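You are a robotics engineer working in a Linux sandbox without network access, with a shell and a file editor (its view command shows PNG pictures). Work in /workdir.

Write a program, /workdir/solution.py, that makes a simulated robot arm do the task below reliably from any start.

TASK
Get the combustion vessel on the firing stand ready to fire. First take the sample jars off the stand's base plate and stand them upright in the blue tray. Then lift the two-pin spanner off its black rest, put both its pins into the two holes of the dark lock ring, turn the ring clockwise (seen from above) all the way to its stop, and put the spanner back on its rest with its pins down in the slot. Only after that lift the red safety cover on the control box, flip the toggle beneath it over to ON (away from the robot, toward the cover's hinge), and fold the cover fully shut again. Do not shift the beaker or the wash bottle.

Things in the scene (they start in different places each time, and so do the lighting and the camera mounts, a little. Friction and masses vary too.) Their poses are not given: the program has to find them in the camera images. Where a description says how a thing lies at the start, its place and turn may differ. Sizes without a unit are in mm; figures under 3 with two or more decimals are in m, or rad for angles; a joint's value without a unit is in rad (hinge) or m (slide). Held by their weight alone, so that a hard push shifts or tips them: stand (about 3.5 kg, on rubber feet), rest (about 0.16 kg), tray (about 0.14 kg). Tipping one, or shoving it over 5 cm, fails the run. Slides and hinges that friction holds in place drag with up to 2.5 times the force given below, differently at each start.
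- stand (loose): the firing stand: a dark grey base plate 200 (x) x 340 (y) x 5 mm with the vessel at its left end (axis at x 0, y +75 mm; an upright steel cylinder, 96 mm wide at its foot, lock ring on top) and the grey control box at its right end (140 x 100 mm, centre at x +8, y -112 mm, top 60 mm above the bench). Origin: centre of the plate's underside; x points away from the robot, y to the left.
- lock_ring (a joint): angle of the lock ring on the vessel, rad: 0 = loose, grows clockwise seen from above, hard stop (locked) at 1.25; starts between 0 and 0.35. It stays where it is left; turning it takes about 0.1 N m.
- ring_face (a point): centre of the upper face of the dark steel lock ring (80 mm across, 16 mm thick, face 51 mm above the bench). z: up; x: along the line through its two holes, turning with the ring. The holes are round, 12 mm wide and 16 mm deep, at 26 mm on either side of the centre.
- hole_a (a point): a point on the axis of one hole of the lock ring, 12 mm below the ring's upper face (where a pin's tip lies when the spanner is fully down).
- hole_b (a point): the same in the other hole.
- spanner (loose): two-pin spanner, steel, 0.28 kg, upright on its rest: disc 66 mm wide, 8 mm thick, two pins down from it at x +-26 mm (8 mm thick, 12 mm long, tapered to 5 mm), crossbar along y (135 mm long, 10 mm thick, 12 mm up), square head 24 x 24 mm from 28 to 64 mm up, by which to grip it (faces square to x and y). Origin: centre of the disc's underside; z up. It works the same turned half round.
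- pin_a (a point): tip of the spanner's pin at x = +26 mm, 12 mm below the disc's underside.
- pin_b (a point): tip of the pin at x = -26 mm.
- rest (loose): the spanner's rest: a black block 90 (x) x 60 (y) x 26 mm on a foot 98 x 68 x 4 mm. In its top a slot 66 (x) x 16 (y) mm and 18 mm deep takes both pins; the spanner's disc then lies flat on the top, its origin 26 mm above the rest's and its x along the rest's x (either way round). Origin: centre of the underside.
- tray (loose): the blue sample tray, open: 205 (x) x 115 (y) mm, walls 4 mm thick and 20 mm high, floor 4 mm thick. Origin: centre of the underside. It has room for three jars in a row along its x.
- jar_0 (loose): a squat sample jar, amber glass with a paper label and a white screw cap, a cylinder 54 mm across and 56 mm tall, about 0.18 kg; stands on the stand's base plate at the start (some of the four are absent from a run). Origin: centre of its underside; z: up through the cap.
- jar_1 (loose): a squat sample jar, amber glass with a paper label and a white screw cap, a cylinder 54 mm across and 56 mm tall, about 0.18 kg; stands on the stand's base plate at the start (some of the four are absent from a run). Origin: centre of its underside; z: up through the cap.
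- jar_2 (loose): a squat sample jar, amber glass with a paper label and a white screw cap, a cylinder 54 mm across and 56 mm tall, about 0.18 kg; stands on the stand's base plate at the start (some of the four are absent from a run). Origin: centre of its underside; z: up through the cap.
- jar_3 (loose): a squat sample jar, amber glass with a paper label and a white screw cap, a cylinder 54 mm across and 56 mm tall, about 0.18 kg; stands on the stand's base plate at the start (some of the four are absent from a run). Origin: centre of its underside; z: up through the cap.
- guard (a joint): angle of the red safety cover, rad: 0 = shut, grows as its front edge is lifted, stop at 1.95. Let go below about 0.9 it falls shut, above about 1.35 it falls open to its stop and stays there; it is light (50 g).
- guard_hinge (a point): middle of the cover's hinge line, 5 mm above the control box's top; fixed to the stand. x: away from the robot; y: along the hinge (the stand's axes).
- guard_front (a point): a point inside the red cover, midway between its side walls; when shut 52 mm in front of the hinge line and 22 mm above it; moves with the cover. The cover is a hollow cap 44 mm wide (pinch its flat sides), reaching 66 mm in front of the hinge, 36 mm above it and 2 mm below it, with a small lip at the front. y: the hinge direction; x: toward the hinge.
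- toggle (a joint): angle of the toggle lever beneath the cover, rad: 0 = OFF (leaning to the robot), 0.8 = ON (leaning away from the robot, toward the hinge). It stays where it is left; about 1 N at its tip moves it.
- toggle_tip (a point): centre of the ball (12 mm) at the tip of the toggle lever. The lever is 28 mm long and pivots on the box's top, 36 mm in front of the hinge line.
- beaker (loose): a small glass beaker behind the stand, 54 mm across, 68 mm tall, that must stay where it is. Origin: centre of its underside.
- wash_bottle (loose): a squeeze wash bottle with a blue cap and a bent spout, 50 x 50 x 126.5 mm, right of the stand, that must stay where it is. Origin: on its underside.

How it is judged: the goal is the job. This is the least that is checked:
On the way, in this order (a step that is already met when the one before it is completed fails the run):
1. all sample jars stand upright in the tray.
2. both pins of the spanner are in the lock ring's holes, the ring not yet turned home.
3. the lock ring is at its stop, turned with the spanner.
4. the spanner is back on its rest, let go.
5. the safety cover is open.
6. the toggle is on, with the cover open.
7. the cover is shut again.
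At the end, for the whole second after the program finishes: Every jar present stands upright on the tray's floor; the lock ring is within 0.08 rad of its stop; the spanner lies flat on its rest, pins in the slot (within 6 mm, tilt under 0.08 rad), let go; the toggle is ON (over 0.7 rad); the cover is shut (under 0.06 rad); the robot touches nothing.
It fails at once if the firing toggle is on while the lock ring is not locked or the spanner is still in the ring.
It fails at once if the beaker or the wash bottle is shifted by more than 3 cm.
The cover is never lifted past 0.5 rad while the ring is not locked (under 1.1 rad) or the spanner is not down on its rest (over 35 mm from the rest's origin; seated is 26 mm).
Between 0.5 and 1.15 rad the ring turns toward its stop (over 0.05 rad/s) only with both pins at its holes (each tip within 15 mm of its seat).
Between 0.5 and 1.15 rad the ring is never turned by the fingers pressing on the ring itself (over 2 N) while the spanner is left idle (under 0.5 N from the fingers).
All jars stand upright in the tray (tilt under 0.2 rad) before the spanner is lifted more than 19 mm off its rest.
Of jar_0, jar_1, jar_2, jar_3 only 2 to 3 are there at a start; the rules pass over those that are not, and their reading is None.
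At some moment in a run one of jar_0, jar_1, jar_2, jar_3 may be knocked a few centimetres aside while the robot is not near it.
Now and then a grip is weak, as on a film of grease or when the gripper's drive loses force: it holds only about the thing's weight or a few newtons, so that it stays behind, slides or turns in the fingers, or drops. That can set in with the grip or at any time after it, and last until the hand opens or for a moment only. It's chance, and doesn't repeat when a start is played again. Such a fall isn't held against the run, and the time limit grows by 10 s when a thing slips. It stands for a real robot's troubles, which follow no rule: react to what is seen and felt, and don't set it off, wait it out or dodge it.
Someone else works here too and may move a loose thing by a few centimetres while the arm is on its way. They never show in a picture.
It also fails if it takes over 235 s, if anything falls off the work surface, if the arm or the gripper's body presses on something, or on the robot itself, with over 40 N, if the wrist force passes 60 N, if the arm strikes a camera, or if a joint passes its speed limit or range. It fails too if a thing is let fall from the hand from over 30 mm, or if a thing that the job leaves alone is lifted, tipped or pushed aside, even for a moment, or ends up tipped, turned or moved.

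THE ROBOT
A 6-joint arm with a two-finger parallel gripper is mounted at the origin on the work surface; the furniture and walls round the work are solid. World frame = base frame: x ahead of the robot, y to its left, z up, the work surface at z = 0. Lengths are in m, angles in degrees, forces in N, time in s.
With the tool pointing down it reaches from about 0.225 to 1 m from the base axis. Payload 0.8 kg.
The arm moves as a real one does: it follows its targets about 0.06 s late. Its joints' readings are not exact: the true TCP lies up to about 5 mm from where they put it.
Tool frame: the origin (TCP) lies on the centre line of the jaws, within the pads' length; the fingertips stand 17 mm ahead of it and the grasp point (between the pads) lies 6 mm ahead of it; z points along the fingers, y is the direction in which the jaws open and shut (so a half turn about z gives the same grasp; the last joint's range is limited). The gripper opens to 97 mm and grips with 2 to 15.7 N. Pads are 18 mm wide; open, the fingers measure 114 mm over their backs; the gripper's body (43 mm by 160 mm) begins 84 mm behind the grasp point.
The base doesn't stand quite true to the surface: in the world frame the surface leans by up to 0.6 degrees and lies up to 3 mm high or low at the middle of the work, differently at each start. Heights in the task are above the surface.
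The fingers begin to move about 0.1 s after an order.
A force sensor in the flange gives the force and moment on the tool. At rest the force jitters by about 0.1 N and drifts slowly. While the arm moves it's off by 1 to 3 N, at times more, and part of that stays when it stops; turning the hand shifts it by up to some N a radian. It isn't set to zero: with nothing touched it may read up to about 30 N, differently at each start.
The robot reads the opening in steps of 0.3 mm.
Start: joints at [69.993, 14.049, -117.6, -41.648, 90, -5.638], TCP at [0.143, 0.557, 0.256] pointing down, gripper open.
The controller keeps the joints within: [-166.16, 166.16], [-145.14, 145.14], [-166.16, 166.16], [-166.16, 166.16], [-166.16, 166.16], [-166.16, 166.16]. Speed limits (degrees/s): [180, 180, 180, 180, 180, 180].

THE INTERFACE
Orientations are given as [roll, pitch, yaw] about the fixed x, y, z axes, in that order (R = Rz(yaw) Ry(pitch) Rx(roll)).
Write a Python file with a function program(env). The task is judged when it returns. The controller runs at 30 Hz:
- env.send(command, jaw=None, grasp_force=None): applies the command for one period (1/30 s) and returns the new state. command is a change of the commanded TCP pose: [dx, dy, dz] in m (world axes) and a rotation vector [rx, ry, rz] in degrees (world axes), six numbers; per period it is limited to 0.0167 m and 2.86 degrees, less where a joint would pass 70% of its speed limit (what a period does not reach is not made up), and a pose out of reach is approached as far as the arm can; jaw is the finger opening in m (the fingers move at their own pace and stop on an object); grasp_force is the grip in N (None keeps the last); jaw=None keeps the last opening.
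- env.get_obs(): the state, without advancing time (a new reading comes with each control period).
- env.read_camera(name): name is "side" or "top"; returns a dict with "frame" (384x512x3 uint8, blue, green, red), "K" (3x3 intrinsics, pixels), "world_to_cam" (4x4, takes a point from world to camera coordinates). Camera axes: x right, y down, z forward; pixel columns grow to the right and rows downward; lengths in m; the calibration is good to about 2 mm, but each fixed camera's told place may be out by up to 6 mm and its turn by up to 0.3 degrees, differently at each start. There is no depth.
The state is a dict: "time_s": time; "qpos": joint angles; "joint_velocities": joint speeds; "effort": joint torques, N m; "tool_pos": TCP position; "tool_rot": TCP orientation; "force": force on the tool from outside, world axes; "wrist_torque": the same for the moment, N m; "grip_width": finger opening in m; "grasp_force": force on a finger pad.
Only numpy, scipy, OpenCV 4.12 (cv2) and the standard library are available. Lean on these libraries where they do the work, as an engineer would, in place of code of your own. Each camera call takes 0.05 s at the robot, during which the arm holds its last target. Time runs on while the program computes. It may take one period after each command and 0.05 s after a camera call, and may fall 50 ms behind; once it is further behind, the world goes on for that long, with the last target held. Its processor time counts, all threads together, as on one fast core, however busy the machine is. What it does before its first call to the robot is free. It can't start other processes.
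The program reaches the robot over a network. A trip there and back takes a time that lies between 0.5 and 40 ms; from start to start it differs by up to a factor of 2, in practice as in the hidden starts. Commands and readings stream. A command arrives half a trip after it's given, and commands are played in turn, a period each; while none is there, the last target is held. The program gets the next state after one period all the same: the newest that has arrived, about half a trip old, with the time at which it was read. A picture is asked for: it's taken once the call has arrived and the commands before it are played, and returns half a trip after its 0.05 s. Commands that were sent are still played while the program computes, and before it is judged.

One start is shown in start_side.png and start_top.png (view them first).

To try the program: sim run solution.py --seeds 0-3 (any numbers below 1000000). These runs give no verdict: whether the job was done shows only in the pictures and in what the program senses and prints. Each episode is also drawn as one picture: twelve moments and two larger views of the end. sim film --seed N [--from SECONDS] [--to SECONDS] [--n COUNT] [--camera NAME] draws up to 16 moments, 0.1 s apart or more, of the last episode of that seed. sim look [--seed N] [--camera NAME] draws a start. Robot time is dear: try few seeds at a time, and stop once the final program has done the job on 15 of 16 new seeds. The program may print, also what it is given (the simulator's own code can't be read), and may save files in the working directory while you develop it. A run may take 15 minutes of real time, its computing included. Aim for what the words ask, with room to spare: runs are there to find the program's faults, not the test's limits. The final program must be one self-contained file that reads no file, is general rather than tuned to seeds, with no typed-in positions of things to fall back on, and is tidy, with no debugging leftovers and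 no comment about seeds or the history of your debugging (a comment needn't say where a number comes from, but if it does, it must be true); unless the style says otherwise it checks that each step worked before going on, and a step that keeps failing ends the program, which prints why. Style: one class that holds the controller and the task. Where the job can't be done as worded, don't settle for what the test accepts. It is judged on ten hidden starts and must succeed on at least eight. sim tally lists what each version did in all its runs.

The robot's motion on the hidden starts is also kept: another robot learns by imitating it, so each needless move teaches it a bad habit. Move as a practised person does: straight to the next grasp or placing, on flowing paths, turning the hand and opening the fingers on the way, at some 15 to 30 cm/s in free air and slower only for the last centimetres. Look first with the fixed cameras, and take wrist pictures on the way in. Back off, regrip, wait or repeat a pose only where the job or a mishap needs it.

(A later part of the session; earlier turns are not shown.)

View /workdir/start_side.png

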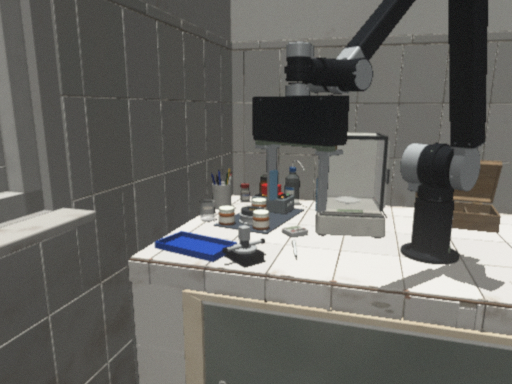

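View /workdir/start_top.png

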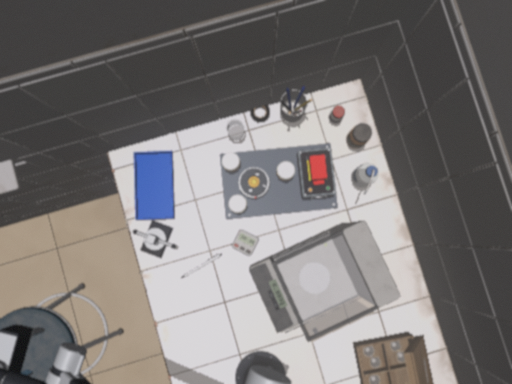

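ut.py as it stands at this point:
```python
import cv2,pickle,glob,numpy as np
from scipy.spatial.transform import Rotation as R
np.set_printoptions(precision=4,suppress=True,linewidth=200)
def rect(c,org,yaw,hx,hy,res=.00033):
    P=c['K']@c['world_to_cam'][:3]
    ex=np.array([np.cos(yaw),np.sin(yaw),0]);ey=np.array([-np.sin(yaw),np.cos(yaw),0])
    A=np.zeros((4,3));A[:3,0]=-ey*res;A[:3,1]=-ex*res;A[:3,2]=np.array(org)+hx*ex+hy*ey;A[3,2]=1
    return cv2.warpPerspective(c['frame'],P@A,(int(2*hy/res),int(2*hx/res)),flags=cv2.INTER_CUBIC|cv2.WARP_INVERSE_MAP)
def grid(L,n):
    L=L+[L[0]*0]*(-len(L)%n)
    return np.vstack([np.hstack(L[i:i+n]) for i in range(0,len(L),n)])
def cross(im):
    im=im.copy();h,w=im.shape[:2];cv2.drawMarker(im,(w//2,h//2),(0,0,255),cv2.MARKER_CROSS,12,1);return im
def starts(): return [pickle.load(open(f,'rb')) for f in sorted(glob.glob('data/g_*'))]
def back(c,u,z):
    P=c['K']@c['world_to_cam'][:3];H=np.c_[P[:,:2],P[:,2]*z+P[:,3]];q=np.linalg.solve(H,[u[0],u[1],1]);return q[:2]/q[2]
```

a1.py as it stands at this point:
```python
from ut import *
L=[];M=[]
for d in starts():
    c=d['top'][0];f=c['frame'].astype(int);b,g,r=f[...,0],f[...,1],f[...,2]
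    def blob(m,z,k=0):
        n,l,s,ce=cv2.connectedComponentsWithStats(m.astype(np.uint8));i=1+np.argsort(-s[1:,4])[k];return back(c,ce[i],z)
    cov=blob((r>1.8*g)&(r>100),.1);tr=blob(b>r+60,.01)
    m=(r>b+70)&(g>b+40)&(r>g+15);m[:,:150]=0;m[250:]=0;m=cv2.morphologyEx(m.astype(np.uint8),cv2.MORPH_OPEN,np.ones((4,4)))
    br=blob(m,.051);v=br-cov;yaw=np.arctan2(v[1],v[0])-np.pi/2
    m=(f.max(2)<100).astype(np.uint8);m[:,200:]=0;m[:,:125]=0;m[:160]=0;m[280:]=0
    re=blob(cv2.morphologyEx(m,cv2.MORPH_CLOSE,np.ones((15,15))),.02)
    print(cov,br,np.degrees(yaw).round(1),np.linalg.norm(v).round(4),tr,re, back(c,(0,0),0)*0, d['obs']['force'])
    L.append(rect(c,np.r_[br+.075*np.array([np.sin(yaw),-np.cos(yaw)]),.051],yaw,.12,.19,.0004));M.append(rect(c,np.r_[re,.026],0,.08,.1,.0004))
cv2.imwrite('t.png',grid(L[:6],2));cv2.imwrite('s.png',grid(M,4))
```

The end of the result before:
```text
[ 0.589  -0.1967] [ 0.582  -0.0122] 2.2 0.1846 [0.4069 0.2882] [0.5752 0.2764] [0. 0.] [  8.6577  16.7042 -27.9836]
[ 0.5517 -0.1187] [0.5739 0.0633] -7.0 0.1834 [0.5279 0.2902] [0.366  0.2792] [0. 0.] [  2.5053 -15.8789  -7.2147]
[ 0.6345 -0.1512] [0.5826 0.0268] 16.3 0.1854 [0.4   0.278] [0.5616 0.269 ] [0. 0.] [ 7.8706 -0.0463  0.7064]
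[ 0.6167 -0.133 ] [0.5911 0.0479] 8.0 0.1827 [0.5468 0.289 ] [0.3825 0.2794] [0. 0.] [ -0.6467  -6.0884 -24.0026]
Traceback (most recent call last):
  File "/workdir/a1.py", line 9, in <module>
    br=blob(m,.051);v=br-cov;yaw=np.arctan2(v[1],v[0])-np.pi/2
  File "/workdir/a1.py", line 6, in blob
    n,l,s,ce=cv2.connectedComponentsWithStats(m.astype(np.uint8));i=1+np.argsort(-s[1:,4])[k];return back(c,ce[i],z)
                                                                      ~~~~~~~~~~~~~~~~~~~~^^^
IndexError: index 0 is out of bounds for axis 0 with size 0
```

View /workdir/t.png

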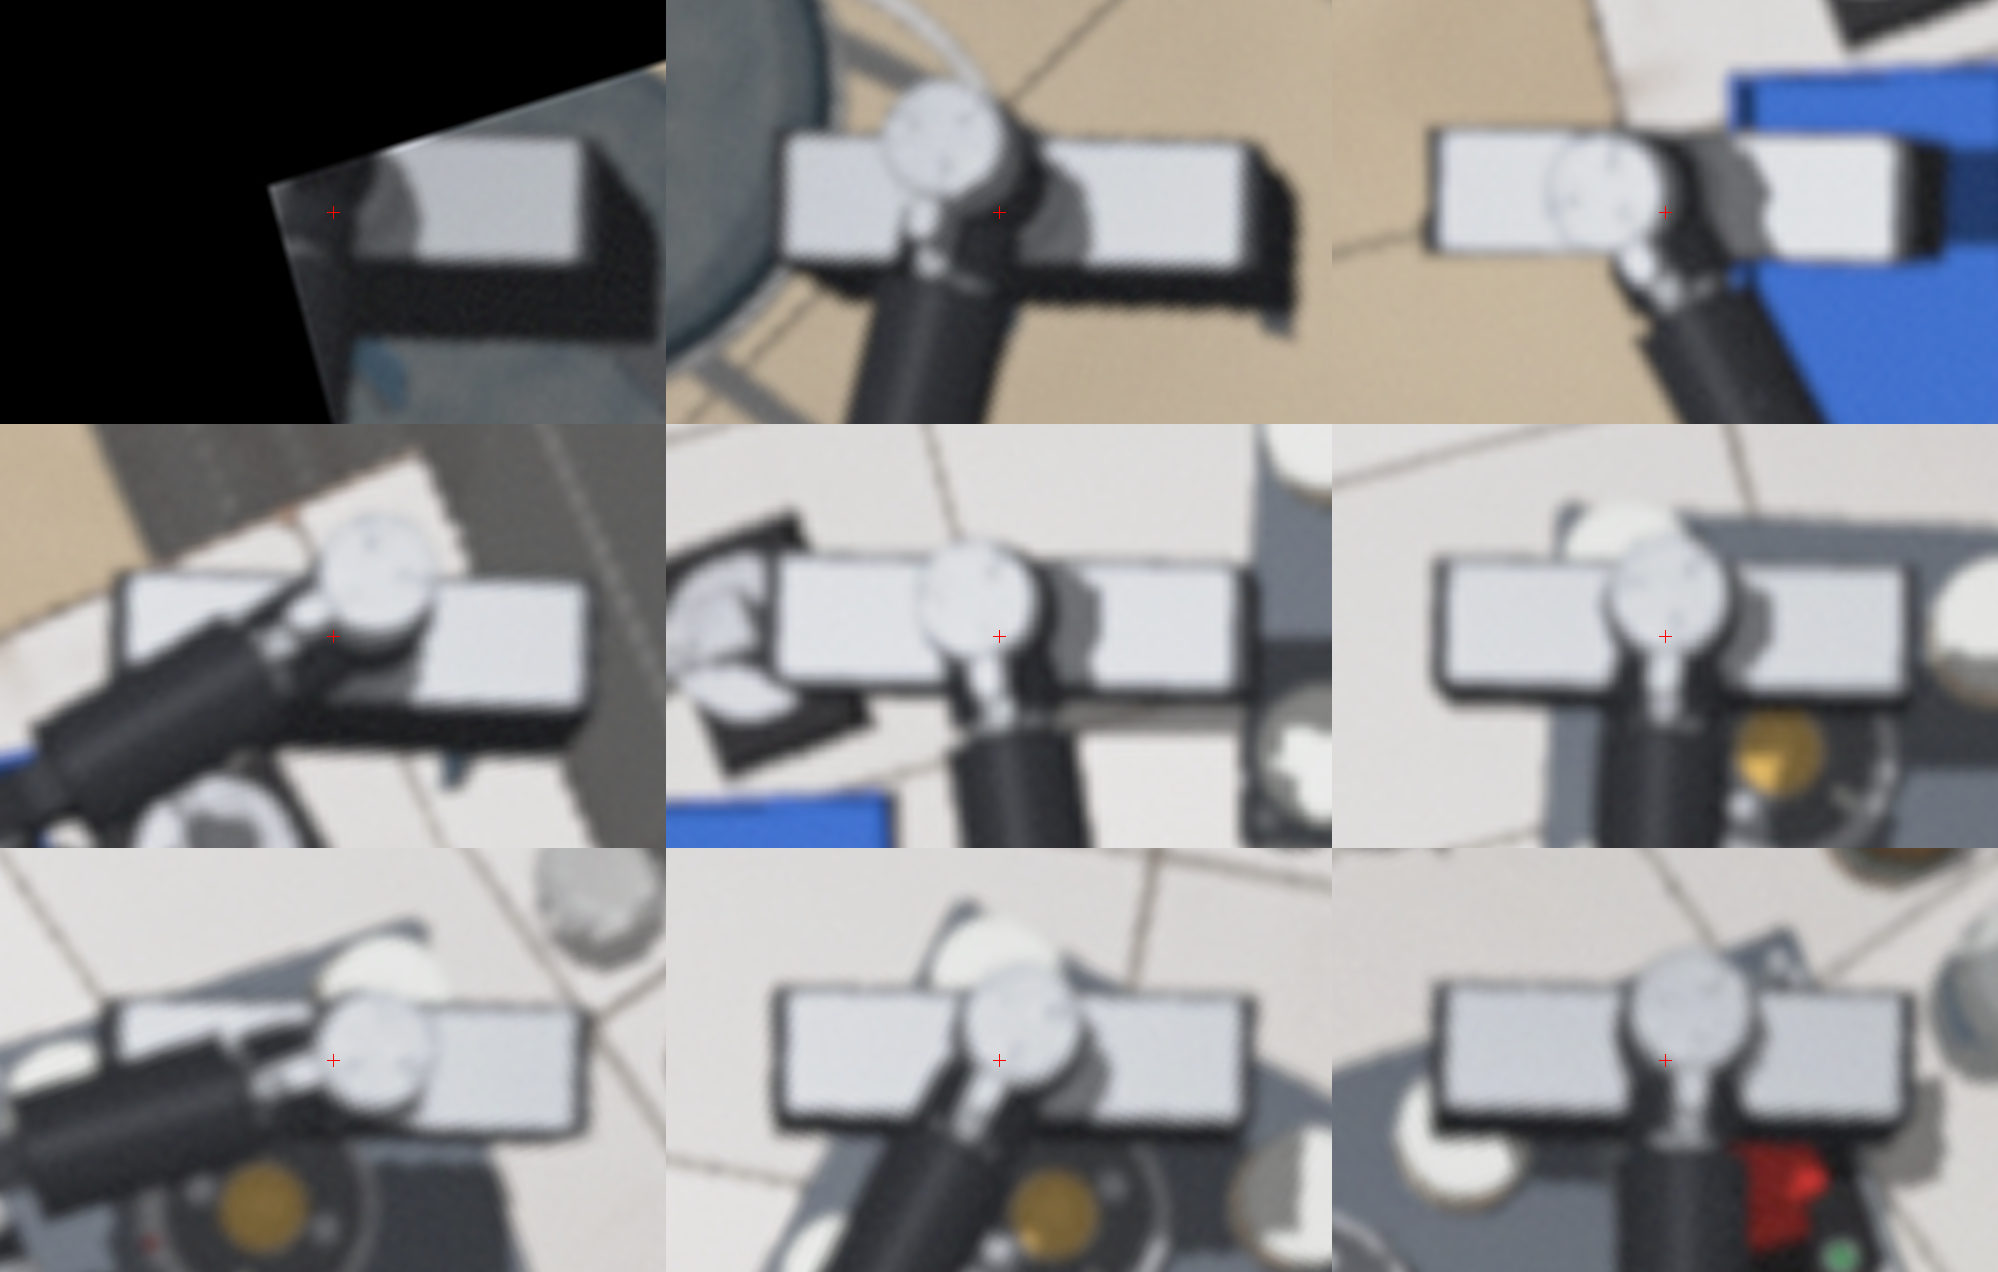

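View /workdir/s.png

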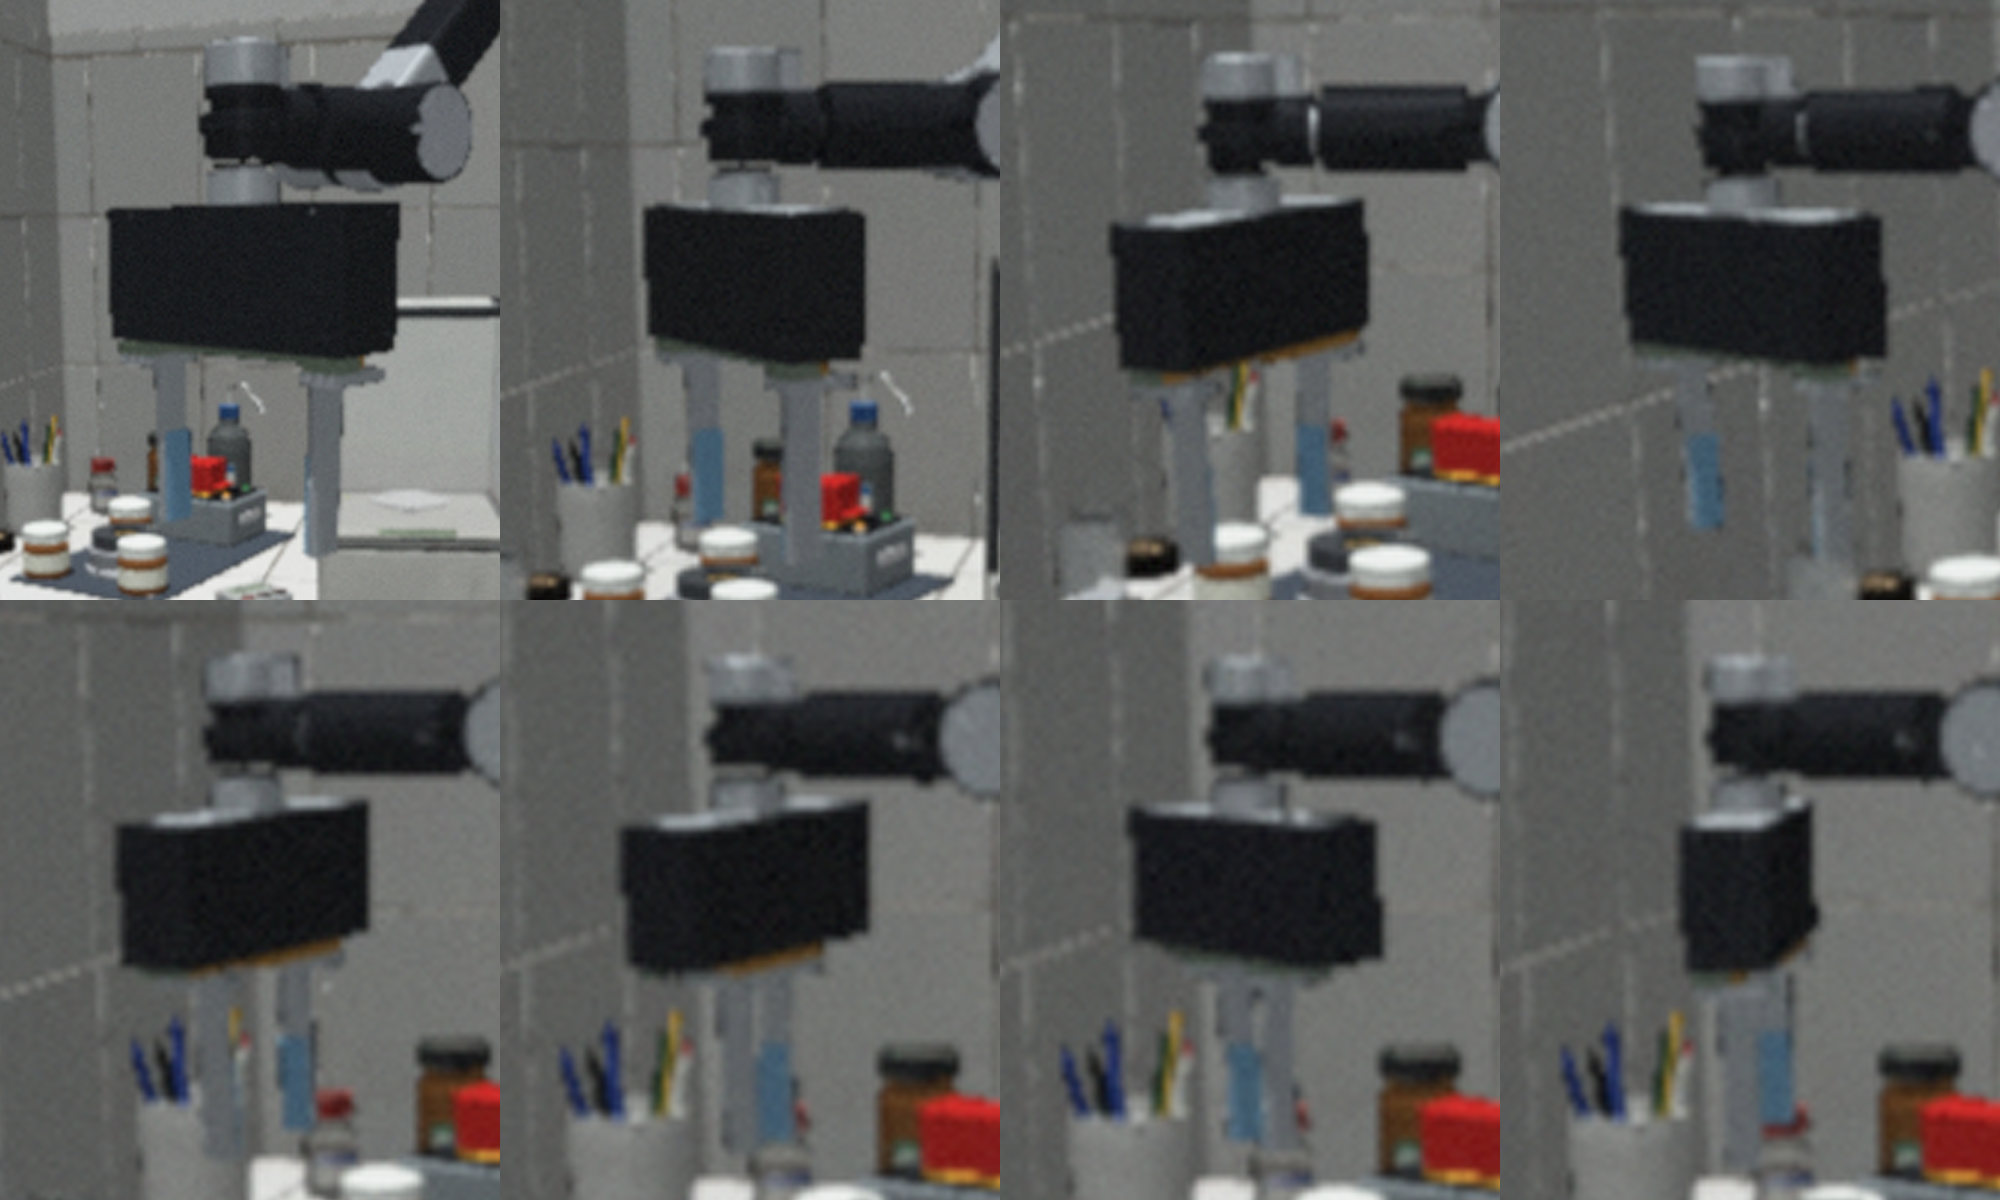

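```bash
cd /workdir; sed -i 's/m=(r>b+70)&(g>b+40)&(r>g+15)/m=(r>b+55)\&(g>b+35)/' a1.py; python3 a1.py
```

View /workdir/t.png

View /workdir/s.png

```text
[ 0.589  -0.1967] [ 0.5824 -0.0119] 2.0 0.1848 [0.4069 0.2882] [0.5752 0.2764] [0. 0.] [  8.6577  16.7042 -27.9836]
[ 0.5517 -0.1187] [0.5737 0.0625] -6.9 0.1826 [0.5279 0.2902] [0.366  0.2792] [0. 0.] [  2.5053 -15.8789  -7.2147]
[ 0.6345 -0.1512] [0.582  0.0262] 16.5 0.1851 [0.4   0.278] [0.5616 0.269 ] [0. 0.] [ 7.8706 -0.0463  0.7064]
[ 0.6167 -0.133 ] [0.5905 0.0511] 8.1 0.186 [0.5468 0.289 ] [0.3825 0.2794] [0. 0.] [ -0.6467  -6.0884 -24.0026]
[ 0.546  -0.1082] [0.5826 0.0708] -11.5 0.1827 [0.4005 0.2854] [0.6081 0.2745] [0. 0.] [  3.8492 -19.6572  -3.8339]
[ 0.5409 -0.1162] [0.5781 0.0641] -11.6 0.1841 [0.3955 0.2913] [0.5589 0.2789] [0. 0.] [-19.5715  -1.6236  -5.9277]
[ 0.5884 -0.1316] [0.5804 0.0527] 2.5 0.1845 [0.5096 0.2673] [0.3436 0.2599] [0. 0.] [-8.7461 22.2088  2.4775]
[ 0.6142 -0.0719] [0.579  0.1104] 10.9 0.1857 [0.5383 0.2996] [0.3752 0.2835] [0. 0.] [  4.6635 -15.6014   1.7352]
[ 0.6414 -0.1546] [0.6063 0.0268] 11.0 0.1848 [0.399  0.2845] [0.561  0.2683] [0. 0.] [-0.3285  0.8405 14.0801]
[ 0.6335 -0.1417] [0.5979 0.0397] 11.1 0.1848 [0.5606 0.2798] [0.3964 0.2708] [0. 0.] [ -8.696   -5.817  -12.4165]
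[ 0.5883 -0.186 ] [ 0.5828 -0.0025] 1.7 0.1836 [0.3902 0.2853] [0.5535 0.2735] [0. 0.] [-13.0358   8.3148  -9.9494]
[ 0.5798 -0.1277] [0.5853 0.056 ] -1.7 0.1838 [0.4036 0.2896] [0.5622 0.2747] [0. 0.] [ 5.581  28.9146 16.8503]
[ 0.5483 -0.1452] [0.5759 0.0355] -8.7 0.1829 [0.5603 0.2722] [0.3889 0.2642] [0. 0.] [ 6.7735 21.7264 -5.5553]
[ 0.5622 -0.1544] [0.5759 0.0286] -4.3 0.1835 [0.4078 0.2898] [0.5689 0.2733] [0. 0.] [-4.1516 38.1123 10.7818]
[ 0.6054 -0.1003] [0.565  0.0798] 12.6 0.1846 [0.5422 0.3102] [0.3799 0.298 ] [0. 0.] [10.7671  8.2492 -4.6266]
[ 0.6084 -0.1879] [ 0.5878 -0.0049] 6.4 0.1842 [0.5903 0.2424] [0.4643 0.2288] [0. 0.] [-3.8447 -3.3907  7.6995]
```

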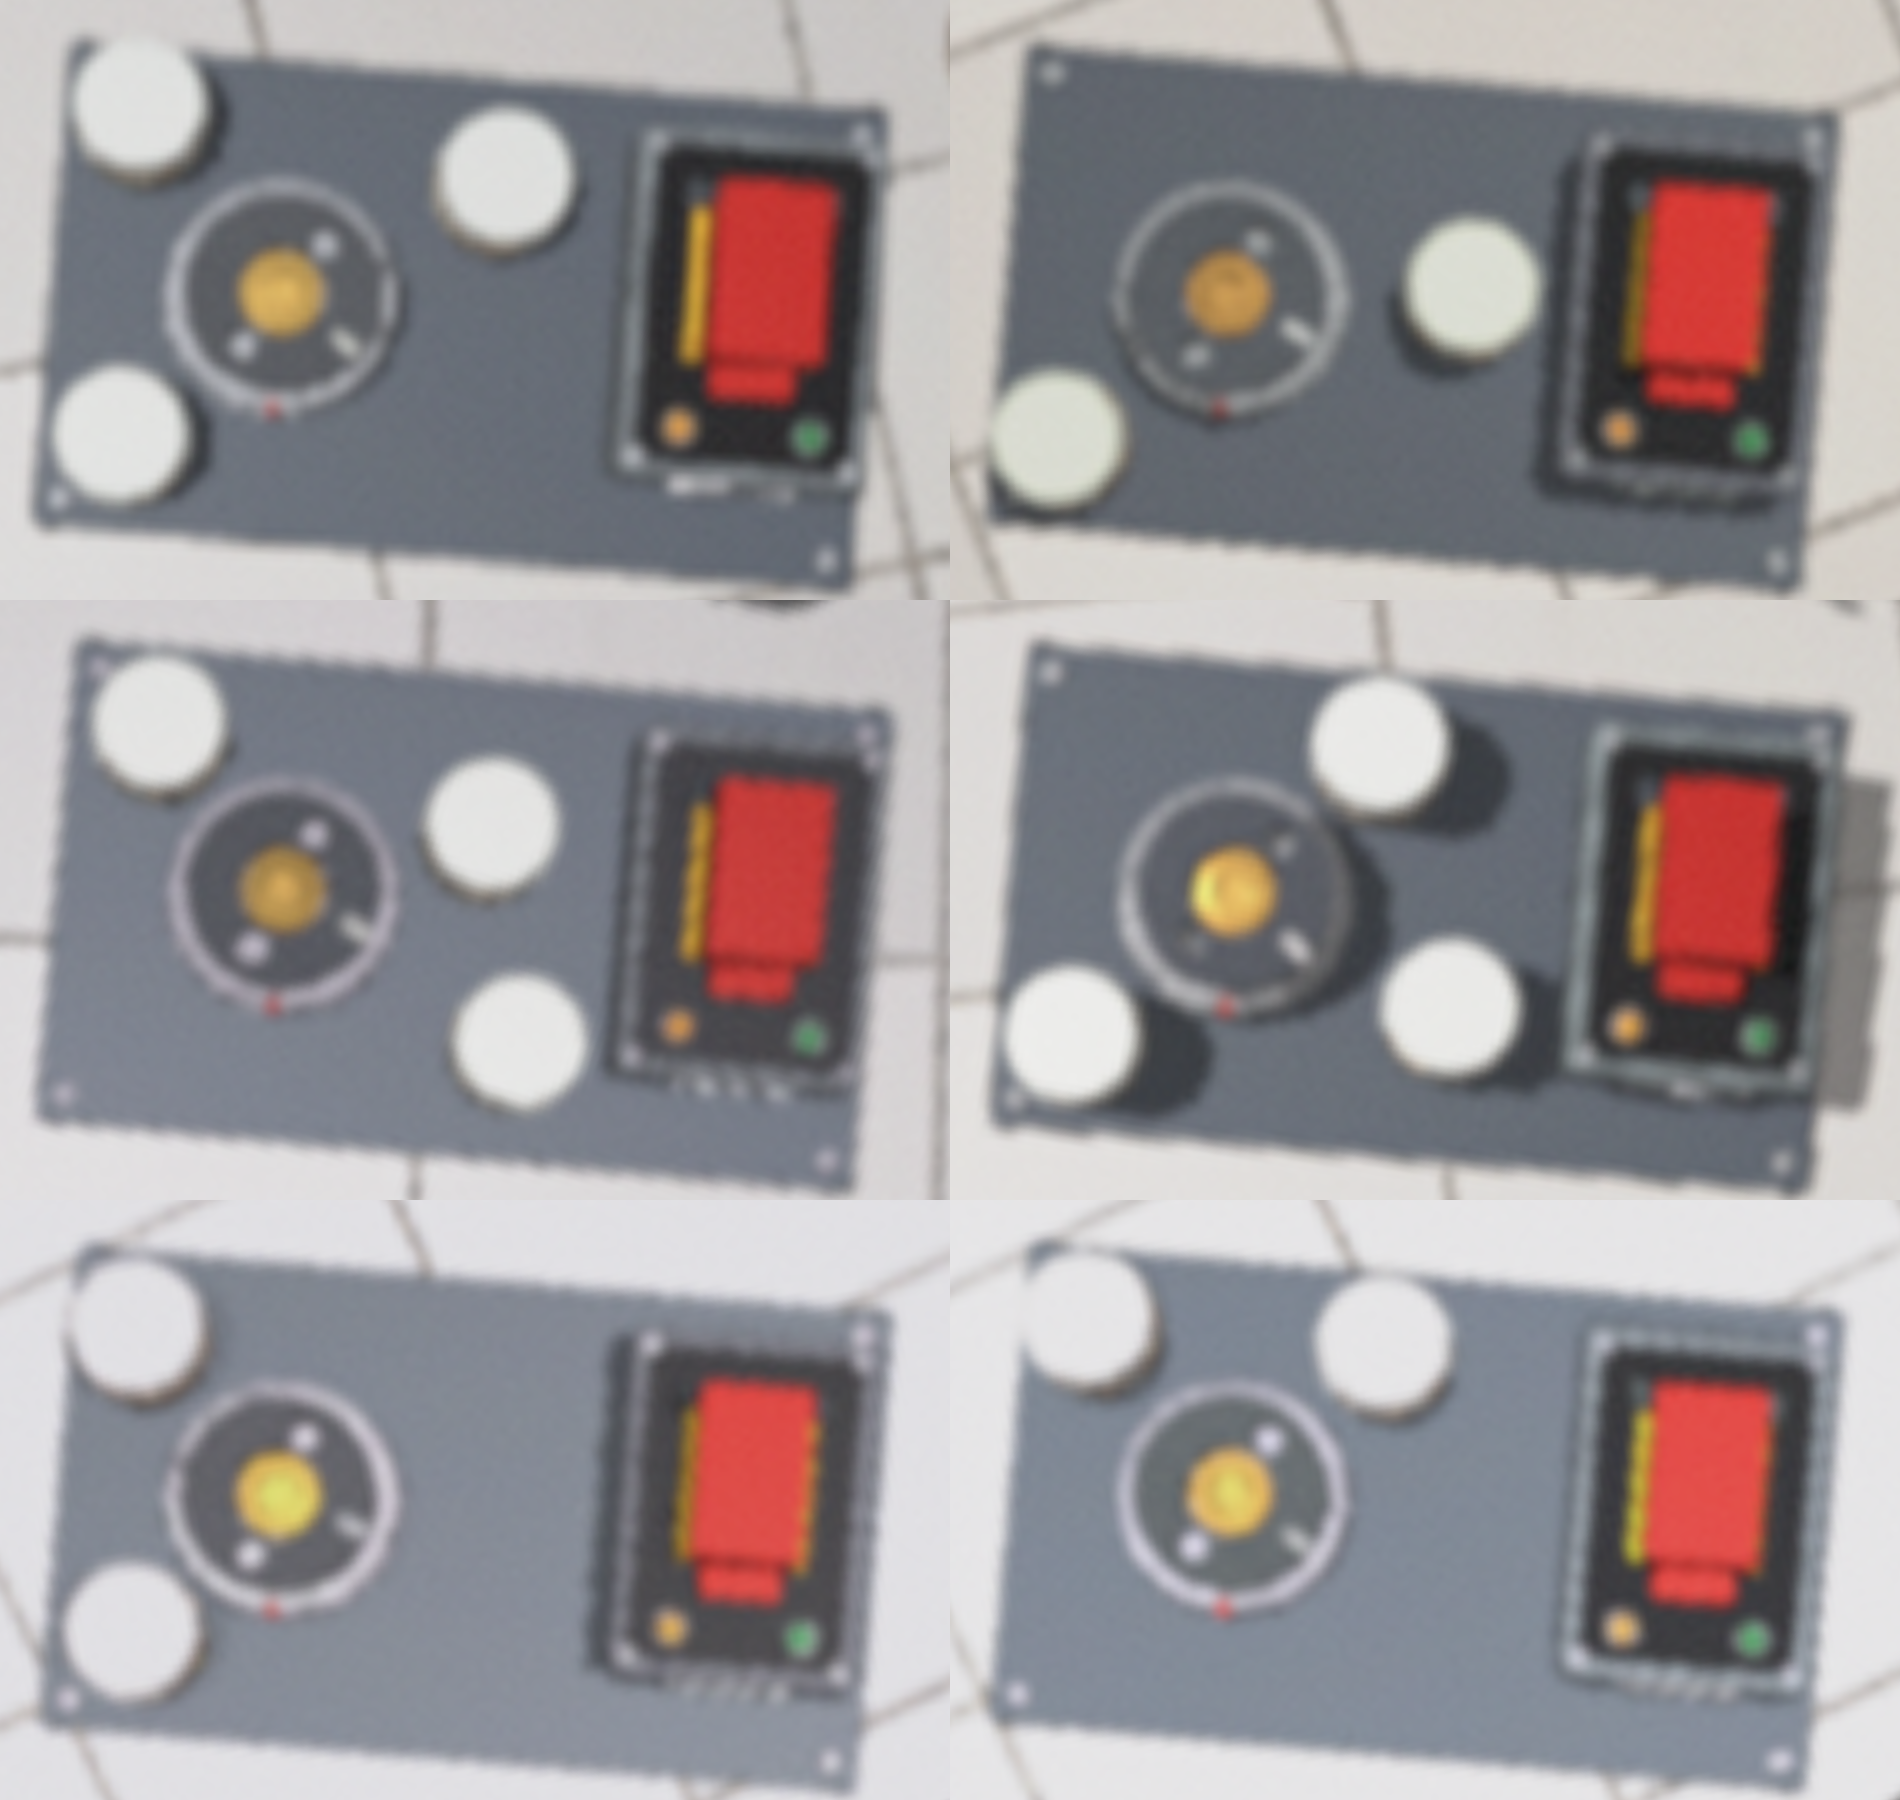

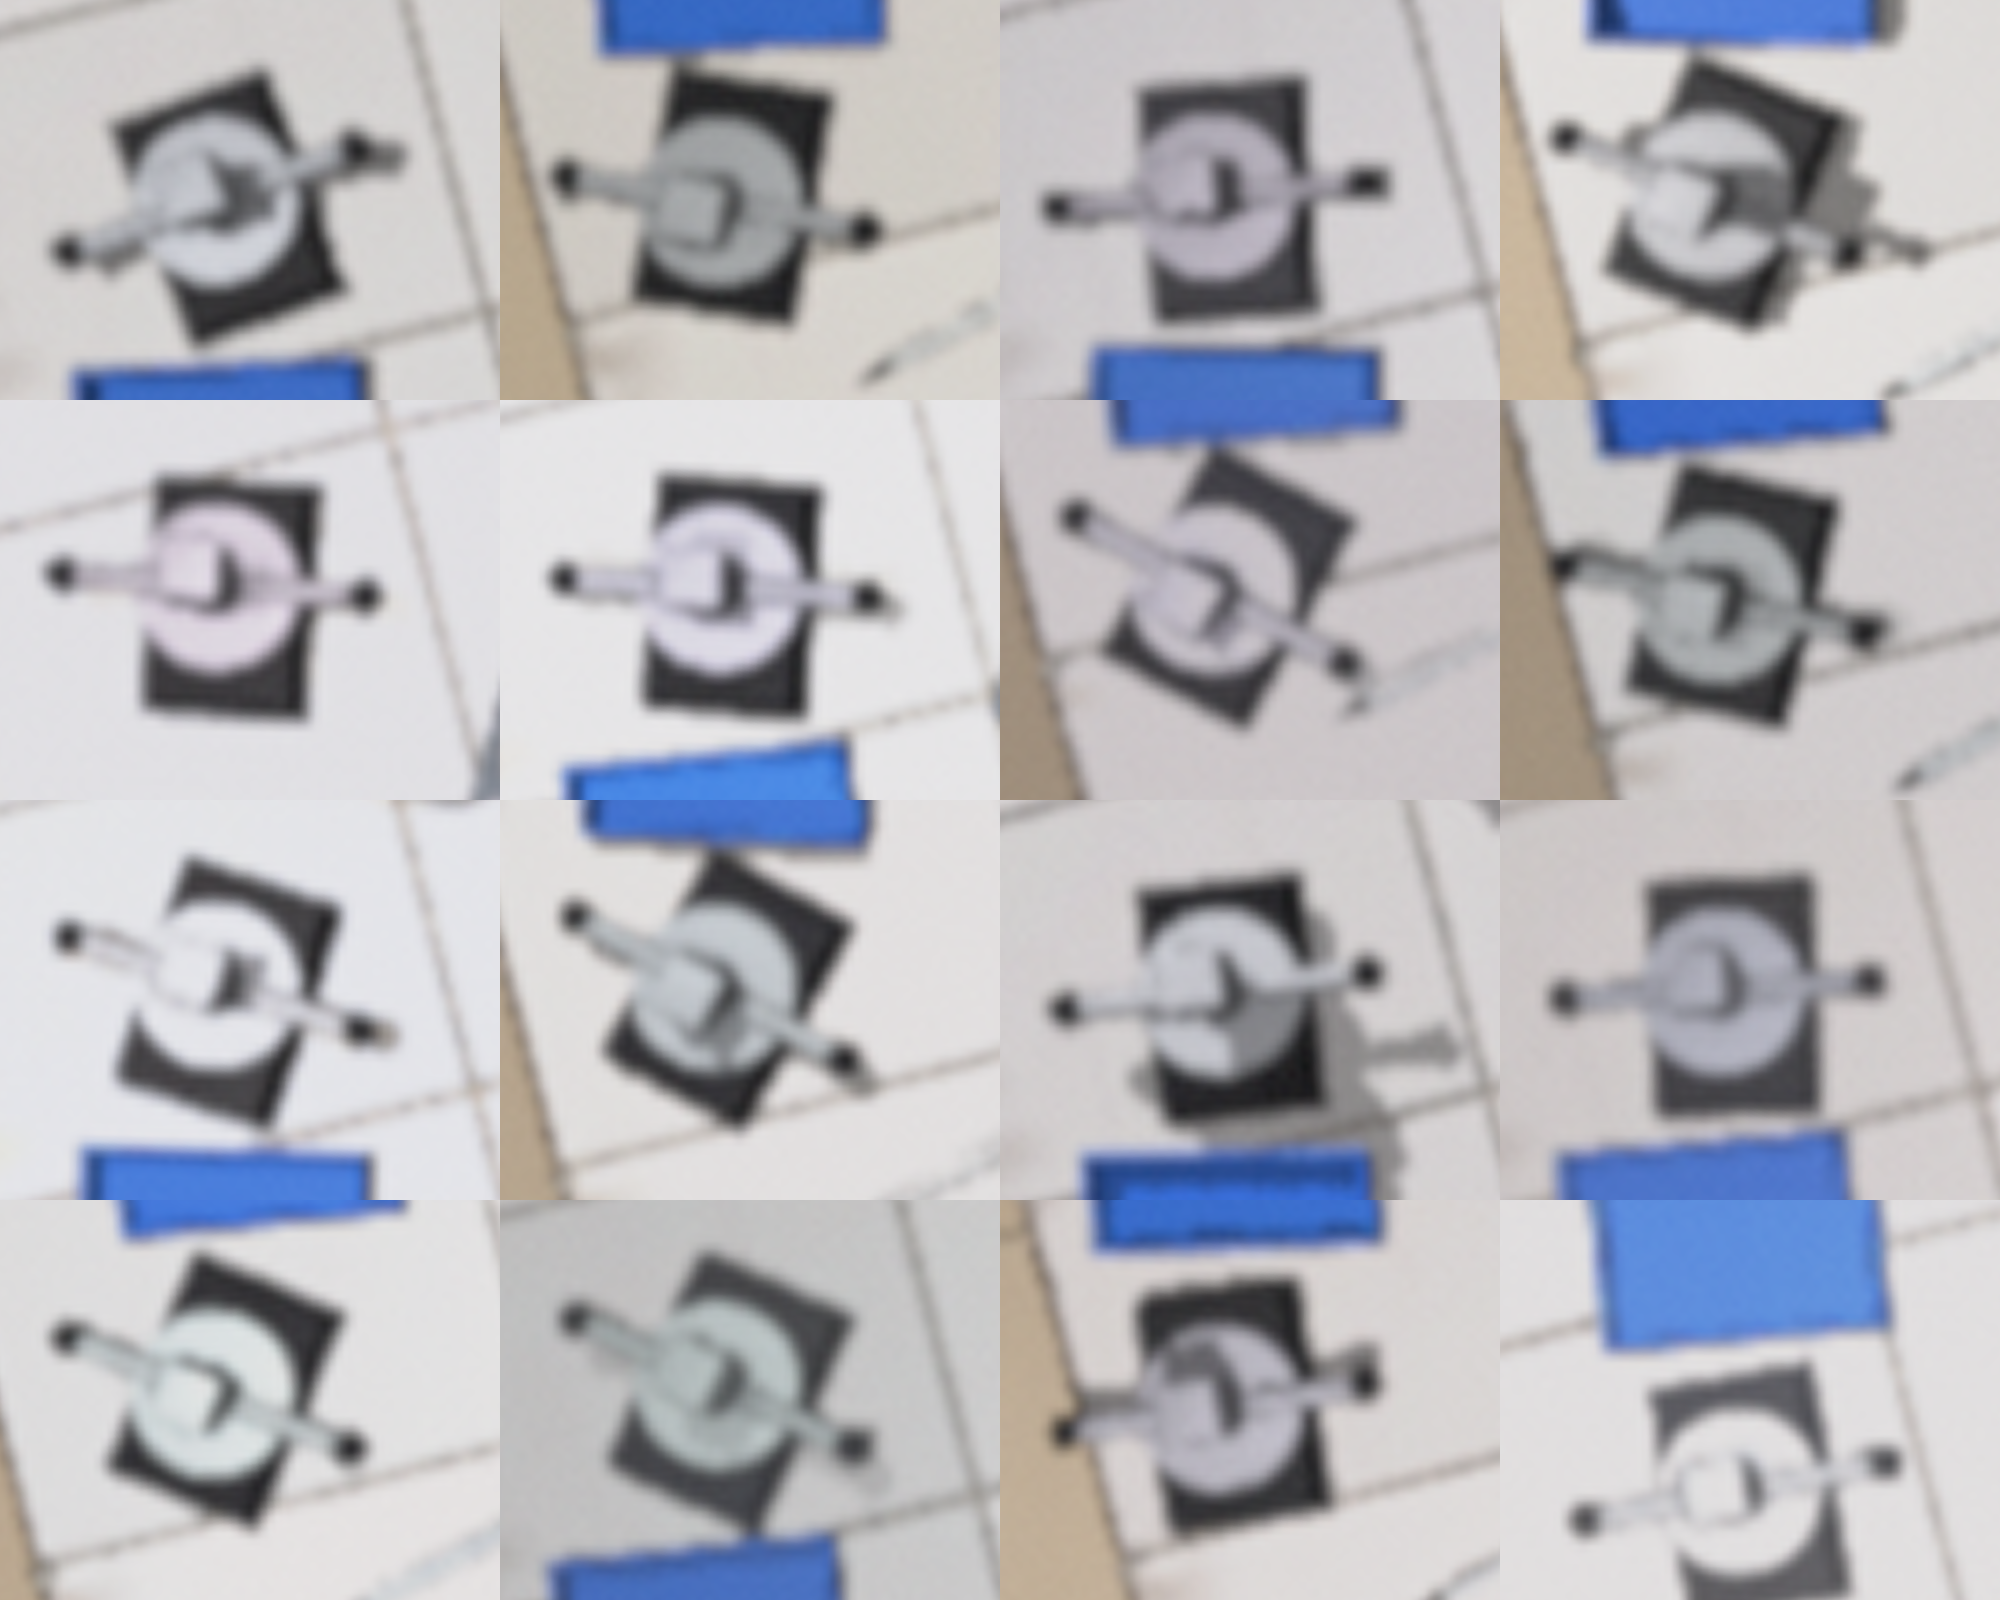

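```bash
cd /workdir; cat > a2.py <<'E'
from ut import *
from scipy.optimize import least_squares
log,P=pickle.load(open('data/ex.pkl','rb'))
q=np.radians([o['qpos'] for o,_ in log]);p=np.array([o['tool_pos'] for o,_ in log])
def f(a):
    t=q[:,1]-q[:,2];w=t+q[:,3]
    r=a[0]*np.sin(q[:,1])+a[1]*np.sin(t)+a[2]*np.sin(w)+a[3]*np.cos(w);z=a[4]+a[0]*np.cos(q[:,1])+a[1]*np.cos(t)+a[2]*np.cos(w)-a[3]*np.sin(w)
    l=a[5]+a[3]*np.cos(q[:,4])*a[6]
    return (np.c_[r*np.cos(q[:,0])-l*np.sin(q[:,0]),r*np.sin(q[:,0])+l*np.cos(q[:,0]),z]-p).ravel()
s=least_squares(f,[.5,.4,.1,.2,.2,.05,1]);print(s.x,np.abs(s.fun).max())
L=[]
for d in starts():
    o=d['obs'];L.append(cross(rect(d['top'][0],o['tool_pos']+[0,0,.16],np.radians(o['tool_rot'][2]),.05,.11,.0005)))
cv2.imwrite('t.png',grid(L,4))
E
python3 a2.py
```

View /workdir/t.png

```text
[ 0.4905  0.4089  0.1476  0.1941  0.2455  0.0565 -1.    ] 2.1312212764024174e-07
```

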